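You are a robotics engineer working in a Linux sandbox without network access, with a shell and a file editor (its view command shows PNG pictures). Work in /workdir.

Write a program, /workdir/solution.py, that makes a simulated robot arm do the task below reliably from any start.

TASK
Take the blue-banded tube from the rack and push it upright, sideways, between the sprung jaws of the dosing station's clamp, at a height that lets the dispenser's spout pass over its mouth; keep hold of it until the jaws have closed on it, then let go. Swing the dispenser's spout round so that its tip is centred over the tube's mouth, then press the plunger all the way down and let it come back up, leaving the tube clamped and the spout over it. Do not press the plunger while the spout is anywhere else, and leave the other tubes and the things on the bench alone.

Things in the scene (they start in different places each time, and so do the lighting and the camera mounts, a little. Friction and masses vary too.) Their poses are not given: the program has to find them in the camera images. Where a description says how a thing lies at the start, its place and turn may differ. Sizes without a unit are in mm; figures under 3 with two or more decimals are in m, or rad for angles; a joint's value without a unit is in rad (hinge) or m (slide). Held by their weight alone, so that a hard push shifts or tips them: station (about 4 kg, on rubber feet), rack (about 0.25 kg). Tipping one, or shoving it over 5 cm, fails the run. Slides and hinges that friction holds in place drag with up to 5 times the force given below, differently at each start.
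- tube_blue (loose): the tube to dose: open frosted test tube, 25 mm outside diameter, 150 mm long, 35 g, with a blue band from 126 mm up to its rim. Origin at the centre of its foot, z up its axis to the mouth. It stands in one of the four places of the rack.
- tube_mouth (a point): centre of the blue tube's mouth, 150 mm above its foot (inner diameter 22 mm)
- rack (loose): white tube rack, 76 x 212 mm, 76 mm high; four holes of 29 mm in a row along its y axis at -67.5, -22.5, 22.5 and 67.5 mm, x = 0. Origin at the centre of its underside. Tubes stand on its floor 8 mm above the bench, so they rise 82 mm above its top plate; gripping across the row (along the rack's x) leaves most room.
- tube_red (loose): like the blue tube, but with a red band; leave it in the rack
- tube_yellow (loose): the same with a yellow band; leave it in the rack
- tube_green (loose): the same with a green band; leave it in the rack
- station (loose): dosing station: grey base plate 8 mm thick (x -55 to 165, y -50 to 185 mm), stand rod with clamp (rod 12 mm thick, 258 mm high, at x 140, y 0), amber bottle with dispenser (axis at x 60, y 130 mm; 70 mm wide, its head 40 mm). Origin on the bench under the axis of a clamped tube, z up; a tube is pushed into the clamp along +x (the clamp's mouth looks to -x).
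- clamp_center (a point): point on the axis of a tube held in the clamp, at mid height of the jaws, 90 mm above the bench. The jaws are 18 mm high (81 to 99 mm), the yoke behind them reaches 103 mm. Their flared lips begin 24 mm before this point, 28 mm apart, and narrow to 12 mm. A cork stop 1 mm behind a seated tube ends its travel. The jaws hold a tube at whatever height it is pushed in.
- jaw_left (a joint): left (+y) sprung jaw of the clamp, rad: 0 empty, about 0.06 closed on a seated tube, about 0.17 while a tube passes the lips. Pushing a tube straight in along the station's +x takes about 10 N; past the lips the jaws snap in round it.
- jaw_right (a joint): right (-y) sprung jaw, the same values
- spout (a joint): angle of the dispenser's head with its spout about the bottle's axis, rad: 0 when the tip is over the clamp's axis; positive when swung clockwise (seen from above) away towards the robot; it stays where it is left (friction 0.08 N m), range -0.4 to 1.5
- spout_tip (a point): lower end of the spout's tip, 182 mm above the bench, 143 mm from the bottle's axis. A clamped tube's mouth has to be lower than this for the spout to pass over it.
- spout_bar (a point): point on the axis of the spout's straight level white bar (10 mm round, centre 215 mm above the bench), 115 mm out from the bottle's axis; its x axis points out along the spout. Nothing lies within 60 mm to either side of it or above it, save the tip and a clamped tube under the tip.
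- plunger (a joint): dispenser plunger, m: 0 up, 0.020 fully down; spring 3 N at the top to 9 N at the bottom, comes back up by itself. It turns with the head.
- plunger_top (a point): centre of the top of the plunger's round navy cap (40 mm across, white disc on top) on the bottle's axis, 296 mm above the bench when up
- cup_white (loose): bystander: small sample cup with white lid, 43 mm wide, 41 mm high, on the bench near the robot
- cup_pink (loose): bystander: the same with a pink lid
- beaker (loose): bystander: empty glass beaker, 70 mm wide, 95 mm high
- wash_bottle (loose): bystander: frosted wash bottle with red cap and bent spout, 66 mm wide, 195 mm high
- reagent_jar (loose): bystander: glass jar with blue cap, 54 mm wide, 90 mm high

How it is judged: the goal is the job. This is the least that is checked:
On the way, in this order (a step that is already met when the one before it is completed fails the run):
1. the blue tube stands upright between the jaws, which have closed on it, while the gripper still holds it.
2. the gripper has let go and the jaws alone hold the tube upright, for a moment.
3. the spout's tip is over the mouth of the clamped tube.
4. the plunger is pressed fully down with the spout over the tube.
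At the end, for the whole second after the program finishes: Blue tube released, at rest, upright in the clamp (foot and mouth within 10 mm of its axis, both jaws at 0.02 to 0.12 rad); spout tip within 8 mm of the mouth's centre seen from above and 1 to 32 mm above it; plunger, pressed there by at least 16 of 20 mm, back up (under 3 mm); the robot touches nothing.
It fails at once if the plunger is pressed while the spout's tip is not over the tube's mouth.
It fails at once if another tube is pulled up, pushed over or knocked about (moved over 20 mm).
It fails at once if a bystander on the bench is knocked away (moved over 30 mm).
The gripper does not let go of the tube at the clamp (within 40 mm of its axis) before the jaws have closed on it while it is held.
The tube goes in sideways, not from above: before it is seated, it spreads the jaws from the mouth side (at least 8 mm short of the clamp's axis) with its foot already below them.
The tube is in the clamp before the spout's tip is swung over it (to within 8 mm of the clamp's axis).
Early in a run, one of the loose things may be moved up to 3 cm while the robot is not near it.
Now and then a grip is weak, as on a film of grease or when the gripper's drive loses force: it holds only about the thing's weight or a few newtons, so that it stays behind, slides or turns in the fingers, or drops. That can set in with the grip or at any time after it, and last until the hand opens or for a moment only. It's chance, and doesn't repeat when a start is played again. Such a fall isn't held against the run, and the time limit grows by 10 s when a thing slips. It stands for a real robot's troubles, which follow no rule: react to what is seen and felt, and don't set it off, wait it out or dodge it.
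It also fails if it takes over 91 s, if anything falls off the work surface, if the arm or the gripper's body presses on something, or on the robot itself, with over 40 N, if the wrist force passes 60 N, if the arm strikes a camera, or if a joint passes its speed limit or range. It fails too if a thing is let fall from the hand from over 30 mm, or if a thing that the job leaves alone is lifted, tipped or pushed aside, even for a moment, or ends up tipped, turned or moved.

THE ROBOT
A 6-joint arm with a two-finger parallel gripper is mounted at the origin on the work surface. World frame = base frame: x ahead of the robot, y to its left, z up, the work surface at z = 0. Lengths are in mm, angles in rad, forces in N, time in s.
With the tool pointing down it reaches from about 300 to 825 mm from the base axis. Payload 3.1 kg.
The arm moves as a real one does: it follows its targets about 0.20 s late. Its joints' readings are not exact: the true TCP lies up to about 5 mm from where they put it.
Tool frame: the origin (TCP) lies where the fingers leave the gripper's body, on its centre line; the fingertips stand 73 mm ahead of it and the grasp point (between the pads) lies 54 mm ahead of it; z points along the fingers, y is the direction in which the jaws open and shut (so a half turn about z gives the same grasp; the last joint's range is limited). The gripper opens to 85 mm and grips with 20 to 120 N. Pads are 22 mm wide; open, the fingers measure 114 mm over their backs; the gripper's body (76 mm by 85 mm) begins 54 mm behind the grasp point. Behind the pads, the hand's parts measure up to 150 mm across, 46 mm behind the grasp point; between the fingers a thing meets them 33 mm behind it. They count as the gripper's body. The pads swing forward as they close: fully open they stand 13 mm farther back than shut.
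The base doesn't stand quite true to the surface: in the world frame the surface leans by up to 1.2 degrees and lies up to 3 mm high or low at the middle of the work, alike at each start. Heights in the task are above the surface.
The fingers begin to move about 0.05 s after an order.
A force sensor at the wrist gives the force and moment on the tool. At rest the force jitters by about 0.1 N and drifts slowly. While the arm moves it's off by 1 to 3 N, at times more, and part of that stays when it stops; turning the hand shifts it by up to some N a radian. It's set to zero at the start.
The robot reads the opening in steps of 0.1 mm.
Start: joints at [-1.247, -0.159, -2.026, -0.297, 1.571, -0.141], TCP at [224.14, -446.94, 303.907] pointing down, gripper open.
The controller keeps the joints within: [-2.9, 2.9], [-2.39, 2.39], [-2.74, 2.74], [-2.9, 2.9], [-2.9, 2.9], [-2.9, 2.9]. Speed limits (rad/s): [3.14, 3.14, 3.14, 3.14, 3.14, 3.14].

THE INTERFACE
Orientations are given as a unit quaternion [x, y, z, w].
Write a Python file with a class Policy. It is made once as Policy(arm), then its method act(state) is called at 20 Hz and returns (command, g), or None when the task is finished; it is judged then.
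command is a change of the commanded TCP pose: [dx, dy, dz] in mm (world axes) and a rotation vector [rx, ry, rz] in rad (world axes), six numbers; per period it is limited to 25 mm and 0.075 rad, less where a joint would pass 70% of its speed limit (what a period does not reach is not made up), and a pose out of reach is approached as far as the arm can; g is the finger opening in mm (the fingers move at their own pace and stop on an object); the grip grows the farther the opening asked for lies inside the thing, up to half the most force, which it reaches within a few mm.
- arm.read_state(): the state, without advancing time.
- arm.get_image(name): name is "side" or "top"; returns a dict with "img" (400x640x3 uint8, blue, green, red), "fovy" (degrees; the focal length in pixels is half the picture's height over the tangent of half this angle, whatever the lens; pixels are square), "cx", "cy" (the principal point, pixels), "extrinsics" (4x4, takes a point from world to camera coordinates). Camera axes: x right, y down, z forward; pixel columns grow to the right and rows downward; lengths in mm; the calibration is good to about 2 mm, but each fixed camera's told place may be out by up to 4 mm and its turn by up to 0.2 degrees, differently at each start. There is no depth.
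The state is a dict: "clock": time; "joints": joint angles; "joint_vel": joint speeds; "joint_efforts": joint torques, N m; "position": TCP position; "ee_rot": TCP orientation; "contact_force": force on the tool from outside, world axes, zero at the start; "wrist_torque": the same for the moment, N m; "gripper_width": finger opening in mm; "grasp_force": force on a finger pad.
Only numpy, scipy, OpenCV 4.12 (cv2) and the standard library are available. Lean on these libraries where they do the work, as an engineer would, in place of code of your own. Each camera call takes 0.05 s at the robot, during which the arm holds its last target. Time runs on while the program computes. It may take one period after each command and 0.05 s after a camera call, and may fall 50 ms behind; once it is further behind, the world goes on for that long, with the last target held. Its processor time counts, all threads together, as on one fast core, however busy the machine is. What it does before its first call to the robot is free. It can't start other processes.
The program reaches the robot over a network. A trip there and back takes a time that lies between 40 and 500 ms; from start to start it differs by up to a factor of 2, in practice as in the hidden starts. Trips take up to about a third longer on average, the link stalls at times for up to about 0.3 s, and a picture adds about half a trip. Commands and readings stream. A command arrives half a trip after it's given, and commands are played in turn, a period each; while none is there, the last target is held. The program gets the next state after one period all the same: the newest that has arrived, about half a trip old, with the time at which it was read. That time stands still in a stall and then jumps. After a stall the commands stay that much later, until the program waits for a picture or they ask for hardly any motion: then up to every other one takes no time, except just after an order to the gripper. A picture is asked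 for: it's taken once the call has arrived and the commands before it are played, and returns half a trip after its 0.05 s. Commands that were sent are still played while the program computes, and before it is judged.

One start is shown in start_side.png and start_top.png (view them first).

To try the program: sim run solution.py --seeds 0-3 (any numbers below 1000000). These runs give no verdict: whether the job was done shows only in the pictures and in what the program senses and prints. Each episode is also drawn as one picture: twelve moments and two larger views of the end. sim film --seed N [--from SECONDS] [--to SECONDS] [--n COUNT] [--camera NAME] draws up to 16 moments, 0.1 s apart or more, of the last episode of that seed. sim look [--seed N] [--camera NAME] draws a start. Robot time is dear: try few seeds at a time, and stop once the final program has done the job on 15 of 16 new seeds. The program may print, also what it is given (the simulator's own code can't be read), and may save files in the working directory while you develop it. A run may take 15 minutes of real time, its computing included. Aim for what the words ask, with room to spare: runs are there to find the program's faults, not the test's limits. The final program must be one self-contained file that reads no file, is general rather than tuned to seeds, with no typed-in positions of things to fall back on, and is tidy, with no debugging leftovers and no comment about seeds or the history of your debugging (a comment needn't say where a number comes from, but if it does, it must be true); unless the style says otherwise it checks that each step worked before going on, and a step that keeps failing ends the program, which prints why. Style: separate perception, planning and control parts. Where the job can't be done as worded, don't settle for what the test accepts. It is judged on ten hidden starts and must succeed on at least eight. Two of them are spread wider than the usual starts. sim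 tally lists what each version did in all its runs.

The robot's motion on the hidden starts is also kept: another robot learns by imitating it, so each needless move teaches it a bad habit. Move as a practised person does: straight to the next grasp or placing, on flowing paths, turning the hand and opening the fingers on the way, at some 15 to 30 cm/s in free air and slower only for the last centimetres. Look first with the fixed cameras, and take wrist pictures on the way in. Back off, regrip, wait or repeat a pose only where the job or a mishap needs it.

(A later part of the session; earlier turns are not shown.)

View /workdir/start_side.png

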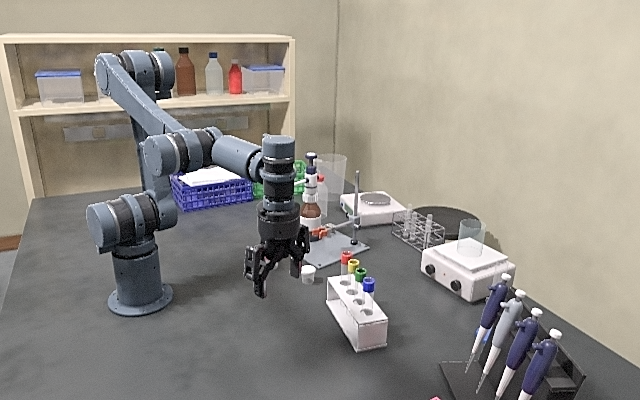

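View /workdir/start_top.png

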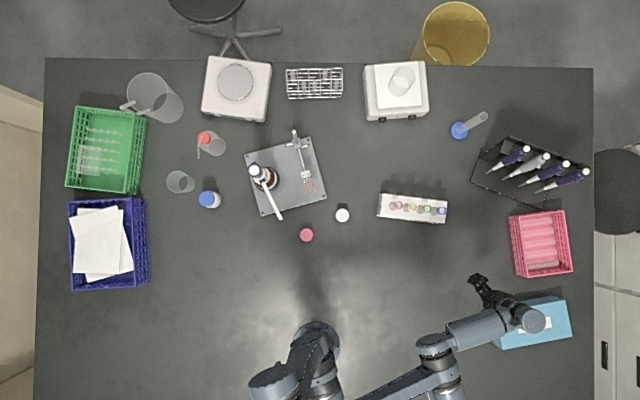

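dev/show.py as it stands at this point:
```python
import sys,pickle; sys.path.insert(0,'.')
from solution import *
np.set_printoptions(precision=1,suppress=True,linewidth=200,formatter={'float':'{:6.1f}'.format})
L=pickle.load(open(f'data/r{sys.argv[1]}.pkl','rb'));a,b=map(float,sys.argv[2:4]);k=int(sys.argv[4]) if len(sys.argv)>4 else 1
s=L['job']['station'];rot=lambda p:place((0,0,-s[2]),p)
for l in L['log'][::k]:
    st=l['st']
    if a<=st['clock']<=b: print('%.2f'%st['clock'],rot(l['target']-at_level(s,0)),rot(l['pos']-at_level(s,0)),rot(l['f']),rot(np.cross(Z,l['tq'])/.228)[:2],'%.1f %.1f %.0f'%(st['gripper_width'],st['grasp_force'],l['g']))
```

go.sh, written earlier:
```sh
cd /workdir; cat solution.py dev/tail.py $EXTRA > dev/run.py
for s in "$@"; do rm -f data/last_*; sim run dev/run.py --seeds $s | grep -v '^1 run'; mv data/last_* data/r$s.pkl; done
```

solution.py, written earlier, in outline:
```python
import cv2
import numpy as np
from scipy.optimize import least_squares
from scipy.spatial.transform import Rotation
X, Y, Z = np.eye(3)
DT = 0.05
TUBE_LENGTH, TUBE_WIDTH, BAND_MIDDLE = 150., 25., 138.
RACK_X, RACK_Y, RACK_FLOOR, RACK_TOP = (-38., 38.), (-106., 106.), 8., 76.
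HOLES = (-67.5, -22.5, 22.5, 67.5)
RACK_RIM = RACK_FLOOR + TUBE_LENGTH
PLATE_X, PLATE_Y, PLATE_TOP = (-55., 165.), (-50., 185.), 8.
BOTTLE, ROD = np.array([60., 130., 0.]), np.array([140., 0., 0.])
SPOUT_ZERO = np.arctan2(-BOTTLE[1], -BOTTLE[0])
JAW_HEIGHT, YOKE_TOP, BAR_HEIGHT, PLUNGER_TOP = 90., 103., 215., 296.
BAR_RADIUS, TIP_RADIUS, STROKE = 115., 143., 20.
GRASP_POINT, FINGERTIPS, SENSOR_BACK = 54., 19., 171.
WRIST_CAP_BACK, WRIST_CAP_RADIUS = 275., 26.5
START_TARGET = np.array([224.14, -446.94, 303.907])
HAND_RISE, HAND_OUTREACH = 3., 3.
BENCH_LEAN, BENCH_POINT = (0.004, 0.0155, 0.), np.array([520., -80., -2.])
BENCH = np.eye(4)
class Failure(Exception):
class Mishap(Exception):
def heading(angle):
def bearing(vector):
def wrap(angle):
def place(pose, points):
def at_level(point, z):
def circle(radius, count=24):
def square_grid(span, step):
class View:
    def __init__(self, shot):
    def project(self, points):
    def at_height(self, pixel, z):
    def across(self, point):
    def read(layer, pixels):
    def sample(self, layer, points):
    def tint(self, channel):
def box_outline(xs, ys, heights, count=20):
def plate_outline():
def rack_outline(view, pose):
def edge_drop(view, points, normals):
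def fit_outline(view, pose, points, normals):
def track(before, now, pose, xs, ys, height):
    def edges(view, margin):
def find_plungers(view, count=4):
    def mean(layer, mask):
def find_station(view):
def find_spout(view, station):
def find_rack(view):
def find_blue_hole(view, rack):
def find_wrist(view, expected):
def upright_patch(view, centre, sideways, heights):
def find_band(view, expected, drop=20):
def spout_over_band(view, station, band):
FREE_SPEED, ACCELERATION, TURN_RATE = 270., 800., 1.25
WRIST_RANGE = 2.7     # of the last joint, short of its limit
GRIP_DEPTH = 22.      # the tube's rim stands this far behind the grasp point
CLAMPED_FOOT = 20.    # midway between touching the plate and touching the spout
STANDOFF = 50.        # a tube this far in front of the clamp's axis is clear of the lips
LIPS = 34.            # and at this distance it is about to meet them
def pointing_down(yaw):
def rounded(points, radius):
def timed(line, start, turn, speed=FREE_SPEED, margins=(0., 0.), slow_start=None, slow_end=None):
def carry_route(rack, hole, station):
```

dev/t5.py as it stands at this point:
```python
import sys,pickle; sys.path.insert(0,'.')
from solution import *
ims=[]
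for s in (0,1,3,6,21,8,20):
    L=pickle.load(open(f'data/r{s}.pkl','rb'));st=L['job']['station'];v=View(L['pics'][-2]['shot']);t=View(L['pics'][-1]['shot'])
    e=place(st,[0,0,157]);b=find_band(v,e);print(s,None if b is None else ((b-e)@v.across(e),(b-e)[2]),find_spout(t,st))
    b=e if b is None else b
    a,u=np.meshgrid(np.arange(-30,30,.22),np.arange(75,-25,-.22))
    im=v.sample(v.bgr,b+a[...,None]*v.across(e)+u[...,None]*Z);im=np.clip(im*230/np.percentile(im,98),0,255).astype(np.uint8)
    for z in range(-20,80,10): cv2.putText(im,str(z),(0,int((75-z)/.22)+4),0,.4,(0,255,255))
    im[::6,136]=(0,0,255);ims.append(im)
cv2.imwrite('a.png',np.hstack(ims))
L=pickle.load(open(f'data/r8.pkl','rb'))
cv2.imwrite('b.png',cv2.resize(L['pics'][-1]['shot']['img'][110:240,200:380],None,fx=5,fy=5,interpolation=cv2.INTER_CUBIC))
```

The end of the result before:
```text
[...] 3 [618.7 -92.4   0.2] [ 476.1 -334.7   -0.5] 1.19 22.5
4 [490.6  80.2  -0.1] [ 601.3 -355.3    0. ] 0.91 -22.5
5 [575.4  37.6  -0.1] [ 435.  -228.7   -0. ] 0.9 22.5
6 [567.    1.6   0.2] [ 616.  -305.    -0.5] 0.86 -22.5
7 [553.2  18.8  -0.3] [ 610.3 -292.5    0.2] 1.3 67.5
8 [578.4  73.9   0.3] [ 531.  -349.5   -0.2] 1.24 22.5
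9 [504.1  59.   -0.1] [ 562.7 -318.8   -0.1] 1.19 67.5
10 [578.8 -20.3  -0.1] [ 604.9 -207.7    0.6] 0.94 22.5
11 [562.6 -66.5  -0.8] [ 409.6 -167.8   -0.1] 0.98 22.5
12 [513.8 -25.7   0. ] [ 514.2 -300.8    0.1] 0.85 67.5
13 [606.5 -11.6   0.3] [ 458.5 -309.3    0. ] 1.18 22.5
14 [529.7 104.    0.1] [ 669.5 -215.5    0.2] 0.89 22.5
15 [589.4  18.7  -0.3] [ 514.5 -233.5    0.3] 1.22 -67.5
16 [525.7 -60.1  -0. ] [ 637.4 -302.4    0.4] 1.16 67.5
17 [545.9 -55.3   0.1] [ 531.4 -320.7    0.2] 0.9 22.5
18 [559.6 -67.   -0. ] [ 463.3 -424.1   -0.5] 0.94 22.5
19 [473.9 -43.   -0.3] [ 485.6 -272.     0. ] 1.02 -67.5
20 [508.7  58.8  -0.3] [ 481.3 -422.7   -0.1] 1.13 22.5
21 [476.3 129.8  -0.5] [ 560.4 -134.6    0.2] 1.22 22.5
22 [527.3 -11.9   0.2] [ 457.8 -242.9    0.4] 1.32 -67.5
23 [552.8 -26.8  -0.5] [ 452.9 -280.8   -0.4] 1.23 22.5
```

```bash
cd /workdir; bash dev/go.sh 8 20 2 4 7 11 14 18 | grep -v "drawn\|printed\|survey\|carry$\|push$\|swing$"
```

```text
seed 8: ran (5.65 s, 0.12 s of it while the program computed)
  peaks (forces smoothed over 0.04 s; joint_speed as a share of its limit): {'wrist_N': 2.79, 'joint_speed': 0.34}
    2.72 wrist [ 2.  -2.5  0. ] [0. 0. 3.]
    2.72 rack [0. 0. 0.]
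    3.61 close [-0.15 -0.17  4.79]
    Mishap: weak grip while carrying
    Stopped: no recovery yet
seed 20: ran (20.95 s, 0.1 s of it while the program computed)
  peaks (forces smoothed over 0.04 s; joint_speed as a share of its limit): {'wrist_N': 21.55, 'joint_speed': 0.45}
    2.14 wrist [ 2. -5.  0.] [0. 0. 3.]
    2.14 rack [0. 0. 0.]
    3.20 close [0.12 0.1  3.56]
    7.15 band [-2.77  1.09 -3.07]
    7.33 wrist [0.5 2.  0. ] [ 2. -5.  3.]
    7.33 station [ -0.5  -25.29   0.  ] [ -0.69 -23.33   0.  ] 0.725
    10.12 seat 0.11860927023906925 6.711545037451852 -2.5491237136496863 [  0.12   0.21 147.95]
    10.38 centred -6.176167653494757 -0.30536566521253794
    17.04 tip 0.5331887624301576 [-1.17  0.52 -4.88]
    19.54 press -1.7030176608694774 -20.21459976335933
seed 2: ran (23.14 s, 0.1 s of it while the program computed)
  peaks (forces smoothed over 0.04 s; joint_speed as a share of its limit): {'wrist_N': 23.26, 'joint_speed': 0.45}
    2.44 wrist [6.5 0.5 0. ] [0. 0. 3.]
    2.44 rack [0. 0. 0.]
    3.45 close [ 0.9  -0.09  3.19]
    6.67 band [-5.86  2.65 -1.63]
    6.87 wrist [0.  0.5 0. ] [6.5 0.5 3. ]
    6.87 station [15.51 10.92  0.  ] [14.93 10.08  0.  ] 0.8
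    9.32 seat -1.421872951818887 6.727540670120606 -2.2285070060881282 [ -1.42  -1.81 149.18]
    12.37 centred -1.6388373457029235 -2.057165062907397
    18.97 tip 2.4229506570215746 [-4.55  2.31 -0.63]
    21.71 press -1.9460264246133079 -20.27821650709086
seed 4: ran (21.59 s, 0.11 s of it while the program computed)
  peaks (forces smoothed over 0.04 s; joint_speed as a share of its limit): {'wrist_N': 21.41, 'joint_speed': 0.43}
    2.67 wrist [-2.5  0.5  0. ] [0. 0. 3.]
    2.67 rack [0. 0. 0.]
    3.58 close [-0.04  0.13  4.34]
    7.59 band [ 2.93 -1.06 -2.07]
    7.75 wrist [ 2.  -0.5  0. ] [-2.5  0.5  3. ]
    7.75 station [19.64 -8.85  0.  ] [17.58 -8.68  0.  ] 0.7375
    10.45 seat 0.21021726812985606 6.729734264456594 -2.5415938654395007 [  0.21  -1.1  148.47]
    11.30 centred -3.040142320436884 -0.5436680663208674
    17.71 tip -0.5016013666163752 [-2.45  1.02 -2.56]
    20.21 press -0.9056756153372589 -20.225979353341245
seed 7: ran (20.37 s, 0.09 s of it while the program computed)
  peaks (forces smoothed over 0.04 s; joint_speed as a share of its limit): {'wrist_N': 22.07, 'joint_speed': 0.45}
    2.92 wrist [ 0.5 -1.   0. ] [0. 0. 3.]
    2.92 rack [0. 0. 0.]
    3.87 close [-0.05  0.04  3.2 ]
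    6.71 band [-1.54  0.69  0.85]
    6.89 wrist [-0.5  0.5  0. ] [ 0.5 -1.   3. ]
    6.89 station [-14.42  -8.94   0.  ] [-14.09  -6.96  -0.  ] 0.75
    9.46 seat -1.521935280217564 6.983675627924974 -2.328830366015462 [ -1.52  -0.79 148.45]
    9.71 centred -4.440239646947911 -0.9179077065983907
    16.43 tip 2.048462191834257 [-4.51  2.18 -1.4 ]
    18.98 press -1.4880968431474457 -20.252773712345572
seed 11: ran (23.03 s, 0.13 s of it while the program computed)
  peaks (forces smoothed over 0.04 s; joint_speed as a share of its limit): {'wrist_N': 20.79, 'joint_speed': 0.44}
    2.81 wrist [-0.5  0.   0. ] [0. 0. 3.]
    2.81 rack [0. 0. 0.]
    3.95 close [ 0.72 -0.    1.29]
    6.81 band [-1.13  0.54  2.75]
    6.97 wrist [-4. -1.  0.] [-0.5  0.   3. ]
    6.97 station [-8.81 27.25  0.  ] [-8.6  25.87 -0.  ] 0.75
    9.36 seat -0.921136470308227 5.193092704286439 -2.14542233490928 [ -0.92  -3.72 149.21]
    12.41 centred -2.1984840000331585 -1.6742406125393312
    18.92 tip -11.348290166618606 [ 3.22 -1.63  3.58]
    21.62 press -0.9245028717405148 -20.334774920122413
seed 14: ran (21.36 s, 0.11 s of it while the program computed)
  peaks (forces smoothed over 0.04 s; joint_speed as a share of its limit): {'wrist_N': 22.28, 'joint_speed': 0.43}
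    3.07 wrist [1. 3. 0.] [0. 0. 3.]
    3.07 rack [0. 0. 0.]
    3.97 close [-0.11  0.09  4.32]
    7.39 band [ 3.21 -1.24 -5.43]
    7.58 wrist [0.5 0.  0. ] [1. 3. 3.]
    7.58 station [22.56 -6.27  0.  ] [21.08 -5.55  0.  ] 0.725
    10.47 seat 1.146477712005845 6.890835502362508 -2.447285772287984 [  1.15  -1.   148.02]
    10.72 centred -5.119314088329685 -0.05590794084324295
    17.37 tip 5.010331816757078 [ 2.04 -0.9  -7.06]
    19.98 press -1.1652779472635757 -20.21700338648833
seed 18: ran (20.31 s, 0.12 s of it while the program computed)
  peaks (forces smoothed over 0.04 s; joint_speed as a share of its limit): {'wrist_N': 22.0, 'joint_speed': 0.52}
    2.29 wrist [1.5 3.  0. ] [0. 0. 3.]
    2.29 rack [-0.97 -1.75  0.  ]
    3.42 close [ 0.19 -0.18  4.12]
    6.86 band [ 2.24 -1.06  0.77]
    7.04 wrist [ 0.  -0.5  0. ] [1.5 3.  3. ]
    7.04 station [ 4.04 31.99  0.  ] [ 3.46 29.74  0.  ] 0.7125
    9.74 seat -0.6237874887062242 7.216361973840992 -2.3915112958550204 [ -0.62  -0.17 148.06]
    9.99 centred -5.4558334525249 -0.18327673500890307
    16.50 tip -0.5003190696100989 [-2.64  1.34  1.37]
    18.90 press -1.120140032395227 -20.19649153242233
```

```bash
cd /workdir; python3 dev/show.py 8 3.6 6 1; echo; python3 dev/show.py 2 8.8 12.7 3;echo; python3 dev/show.py 11 8.8 12.7 3; cat > dev/t7.py <<'E'
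import sys,pickle; sys.path.insert(0,'.')
from solution import *
ims=[]
for s in sys.argv[1:]:
    L=pickle.load(open(f'data/r{s}.pkl','rb'));st=L['job']['station'];v=View([p for p in L['pics'] if p['cam']=='side'][-1]['shot'])
    e=place(st,[0,0,158]);b=find_band(v,e);x=spout_over_band(v,st,b);print(s,x and x*143,L['pics'][-1]['cam']=='top' and find_spout(View(L['pics'][-1]['shot']),st))
    a,u=np.meshgrid(np.arange(-30,30,.25),np.arange(75,-25,-.25))
    im=v.sample(v.bgr,b+a[...,None]*v.across(e)+u[...,None]*Z);im=np.clip(im*230/np.percentile(im,98),0,255).astype(np.uint8)
    cv2.putText(im,s,(0,12),0,.5,(0,255,255));im[::6,120]=(0,0,255);ims.append(im)
while len(ims)%8: ims.append(im*0)
cv2.imwrite('a.png',np.vstack([np.hstack(ims[i:i+8]) for i in range(0,len(ims),8)]))
E
python3 dev/t7.py 20 2 4 7 11 14 18
```

View /workdir/a.png

```text
3.61 [-142.2 -385.2  136.0] [-142.4 -385.4  140.8] [  -0.1    0.2   -0.1] [   0.0    0.1] 50.0 0.0 10
3.67 [-142.2 -385.2  136.0] [-142.4 -385.4  138.8] [   0.2   -0.0    0.1] [   0.0    0.0] 50.0 0.0 10
3.71 [-142.2 -385.2  136.0] [-142.3 -385.5  138.0] [   0.2   -0.2    0.1] [   0.0    0.0] 50.0 0.0 10
3.77 [-142.2 -385.2  136.0] [-142.3 -385.5  137.3] [   0.0   -0.1    0.0] [   0.0    0.0] 48.6 0.0 10
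3.81 [-142.2 -385.2  136.0] [-142.3 -385.5  137.0] [   0.2   -0.1   -0.0] [   0.0    0.0] 42.9 0.0 10
3.85 [-142.2 -385.2  136.0] [-142.2 -385.5  136.8] [   0.2   -0.2   -0.1] [   0.1    0.1] 36.8 0.0 10
3.92 [-142.2 -385.2  136.0] [-142.0 -385.3  136.6] [   0.5    0.2    0.0] [   0.1    0.1] 26.8 0.0 10
3.96 [-142.2 -385.2  137.0] [-141.8 -385.4  136.9] [   0.8   -0.0    0.9] [   0.3   -0.1] 23.7 58.7 10
4.02 [-142.2 -385.2  139.7] [-141.8 -385.4  136.7] [   0.4   -0.1    0.4] [   0.1   -0.0] 23.7 58.8 10
4.07 [-142.2 -385.2  142.7] [-141.9 -385.4  136.7] [   0.0    0.0    0.9] [  -0.1    0.2] 23.7 58.8 10
4.12 [-142.2 -385.2  146.5] [-141.9 -385.3  136.7] [  -0.0   -0.1    1.3] [  -0.2    0.1] 23.7 58.8 10
4.16 [-142.2 -385.2  152.2] [-141.9 -385.4  136.8] [   0.1    0.1    0.3] [   0.1    0.1] 23.7 59.1 10
4.21 [-142.2 -385.2  159.9] [-141.9 -385.3  136.7] [  -0.3    0.1   -0.0] [  -0.0    0.1] 24.2 31.7 10
4.27 [-142.2 -385.2  159.9] [-142.0 -385.2  136.5] [   0.2   -0.1    0.5] [   0.2   -0.1] 24.8 4.2 10

8.92 [  -4.0   -0.5  148.0] [ -15.7    0.5  147.2] [  -4.4   -0.2   -0.6] [  -4.3   -0.3] 23.7 59.3 10
9.07 [  -1.7   -0.6  148.0] [ -10.0    0.2  148.3] [  -0.9   -0.4   -0.4] [  -1.0   -0.4] 23.7 59.1 10
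9.22 [  -0.5   -0.6  148.0] [  -3.8   -1.6  149.3] [   2.2    0.7   -0.7] [   2.1    0.1] 23.7 59.1 10
9.37 [   1.0   -0.7  148.0] [   1.1   -1.6  148.7] [  -2.7   -0.5    1.7] [  -2.7   -0.9] 23.7 59.4 10
9.53 [   1.0   -1.3  148.0] [   1.2   -0.5  148.1] [  -2.9   -1.7    1.5] [  -3.1   -1.7] 23.7 59.4 10
9.62 [   1.0   -1.8  148.0] [   1.2   -0.5  148.1] [  -2.7   -1.4    1.6] [  -2.6   -1.4] 23.7 59.4 10
9.82 [   1.0   -2.3  148.0] [   1.3   -0.8  148.0] [  -3.1   -1.2    1.8] [  -3.0   -1.2] 23.7 59.4 10
9.97 [   1.0   -2.8  148.0] [   1.4   -0.9  147.9] [  -3.3   -1.3    2.0] [  -3.2   -1.4] 23.7 59.4 10
10.12 [   1.0   -3.4  148.0] [   1.5   -1.0  147.9] [  -3.5   -1.3    1.8] [  -3.6   -1.5] 23.7 59.4 10
10.27 [   1.0   -3.9  148.0] [   1.5   -1.1  147.9] [  -2.8   -1.0   -0.8] [  -3.0   -1.2] 23.7 59.3 10
10.42 [   1.0   -4.0  148.0] [   1.3   -1.9  148.0] [  -1.3    0.9   -1.7] [  -1.2    0.7] 23.7 59.3 10
10.57 [   1.0   -3.3  148.0] [   1.1   -2.7  148.3] [  -0.6    2.1   -1.6] [  -0.5    1.9] 23.7 59.2 10
10.72 [   1.0   -2.6  148.0] [   1.1   -3.2  148.4] [  -0.5    2.6   -1.2] [  -0.4    2.1] 23.7 59.1 10
10.87 [   1.0   -1.7  148.0] [   1.1   -3.3  148.3] [  -1.1    2.4   -0.8] [  -1.0    2.2] 23.7 59.1 10
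11.03 [   1.0   -0.9  148.0] [   1.1   -3.4  148.3] [  -1.5    2.5   -0.4] [  -1.5    2.2] 23.7 59.0 10
11.17 [   1.0   -0.0  148.0] [   1.1   -3.4  148.3] [  -1.7    2.5   -0.4] [  -1.6    2.3] 23.7 59.0 10
11.32 [   1.0    0.7  148.0] [   0.9   -3.0  148.4] [   0.3    1.8   -0.9] [   0.4    1.8] 23.7 59.1 10
11.47 [   1.0    1.0  148.0] [   0.9   -1.9  148.1] [   0.9    0.3    0.8] [   1.0    0.4] 23.7 59.3 10
11.62 [   1.0    0.8  148.0] [   1.1   -1.1  147.8] [  -1.7   -0.8    1.6] [  -1.7   -1.0] 23.7 59.1 10
11.76 [   1.0    0.3  148.0] [   1.1   -0.8  147.5] [  -2.4   -1.2    1.9] [  -2.5   -1.4] 23.7 59.3 10
11.92 [   1.0   -0.3  148.0] [   1.1   -0.5  147.5] [  -1.4   -1.8    0.8] [  -1.4   -1.9] 23.7 59.3 10
12.07 [   1.0   -1.1  148.0] [   1.2   -0.5  147.5] [  -1.8   -1.9    0.9] [  -2.0   -2.0] 23.7 59.3 10
12.22 [   1.0   -1.8  148.0] [   1.3   -0.5  147.5] [  -1.7   -1.9    0.8] [  -1.9   -2.0] 23.7 59.3 10
12.37 [   1.0   -2.3  148.0] [   1.3   -0.5  147.5] [  -1.7   -1.9    0.7] [  -1.7   -2.1] 23.7 59.3 42
12.53 [   1.0   -2.3  148.0] [   1.3   -0.5  147.5] [  -1.6   -2.0    0.7] [  -1.8   -2.1] 23.7 59.3 42
12.68 [   1.0   -2.3  152.0] [   1.5   -0.3  148.6] [  -0.2   -0.0    0.5] [  -0.0   -0.0] 41.6 0.0 42

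8.87 [  -8.5   -1.7  148.0] [ -19.1    0.5  147.6] [  -4.8   -1.6    0.4] [  -4.8   -2.3] 23.7 58.8 10
9.02 [  -4.0   -2.0  148.0] [ -14.5    0.7  148.3] [  -3.7   -1.0   -0.1] [  -4.0   -0.6] 23.7 58.8 10
9.17 [  -1.7   -2.2  148.0] [  -8.8   -0.7  148.9] [  -0.3   -0.8    0.1] [  -0.7   -0.7] 23.7 58.9 10
9.32 [  -0.5   -2.2  148.0] [  -1.6   -3.8  149.5] [   1.9    0.6    0.3] [   2.2    0.4] 23.7 59.0 10
9.47 [   1.0   -2.4  148.0] [   1.0   -3.3  148.3] [  -1.4   -1.4    1.4] [  -1.5   -1.4] 23.7 59.1 10
9.61 [   1.0   -3.1  148.0] [   0.9   -2.7  148.0] [  -1.6   -2.0    1.8] [  -1.6   -2.0] 23.7 59.1 10
9.77 [   1.0   -3.8  148.0] [   1.0   -2.5  148.0] [  -1.0   -2.0    1.6] [  -1.0   -2.1] 23.7 59.2 10
9.92 [   1.0   -4.6  148.0] [   1.1   -2.6  147.9] [  -2.3   -2.1    2.0] [  -2.2   -2.0] 23.7 59.1 10
10.07 [   1.0   -5.4  148.0] [   1.1   -2.7  147.9] [  -2.3   -2.1    1.9] [  -2.3   -2.1] 23.7 59.1 10
10.22 [   1.0   -6.1  148.0] [   1.3   -2.8  147.9] [  -2.6   -2.0    1.6] [  -2.9   -2.1] 23.7 59.1 10
10.37 [   1.0   -6.4  148.0] [   1.2   -3.8  147.8] [   0.4    0.6   -0.1] [   0.3    0.4] 23.7 59.0 10
10.52 [   1.0   -5.8  148.0] [   0.9   -4.9  147.9] [   1.9    1.9   -0.6] [   1.9    1.6] 23.7 59.1 10
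10.65 [   1.0   -5.1  148.0] [   0.7   -5.4  148.0] [   2.0    1.8   -0.5] [   2.0    1.8] 23.7 59.1 10
10.82 [   1.0   -4.4  148.0] [   0.7   -5.6  148.0] [   0.7    2.1   -0.0] [   0.5    2.2] 23.7 59.1 10
10.97 [   1.0   -3.5  148.0] [   0.8   -5.7  147.9] [  -0.3    2.3    0.5] [  -0.6    2.3] 23.7 59.0 10
11.12 [   1.0   -2.6  148.0] [   0.8   -5.7  147.9] [  -1.2    2.3    0.8] [  -1.4    2.3] 23.7 59.1 10
11.27 [   1.0   -1.8  148.0] [   0.6   -5.6  148.0] [   0.9    2.1   -0.0] [   0.6    2.2] 23.7 59.2 10
11.42 [   1.0   -1.5  148.0] [   0.8   -4.2  148.0] [  -0.0    0.3   -0.1] [  -0.1    0.6] 23.7 59.2 10
11.57 [   1.0   -1.9  148.0] [   1.0   -3.0  147.9] [  -1.9   -1.9    1.7] [  -2.0   -1.9] 23.7 59.3 10
11.72 [   1.0   -2.6  148.0] [   1.1   -2.3  147.8] [  -2.1   -2.2    1.9] [  -2.4   -2.2] 23.7 59.3 10
11.87 [   1.0   -3.5  148.0] [   1.1   -2.2  147.8] [  -2.3   -2.2    1.8] [  -2.5   -2.2] 23.7 59.3 10
12.02 [   1.0   -4.3  148.0] [   1.1   -2.2  147.8] [  -2.2   -2.2    1.8] [  -2.4   -2.2] 23.7 59.3 10
12.17 [   1.0   -5.1  148.0] [   1.1   -2.2  147.8] [  -2.2   -2.2    1.8] [  -2.5   -2.2] 23.7 59.3 10
12.32 [   1.0   -5.9  148.0] [   1.1   -2.3  147.8] [  -2.4   -1.9    1.6] [  -2.7   -2.0] 23.7 59.3 10
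12.46 [   1.0   -6.1  148.0] [   1.0   -3.5  147.8] [  -0.2    0.1   -0.1] [  -0.2    0.0] 23.7 59.2 42
12.62 [   1.0   -6.1  149.0] [   1.1   -5.2  147.9] [   0.1   -0.2    0.6] [  -0.0    0.0] 32.0 0.0 42
20 0.5331887624301576 False
2 2.4229506570215746 False
4 -0.5016013666163752 False
7 2.048462191834257 False
11 -11.348290166618606 0.011268541560186873
14 5.010331816757078 0.015058825949714041
18 -0.5003190696100989 False
```

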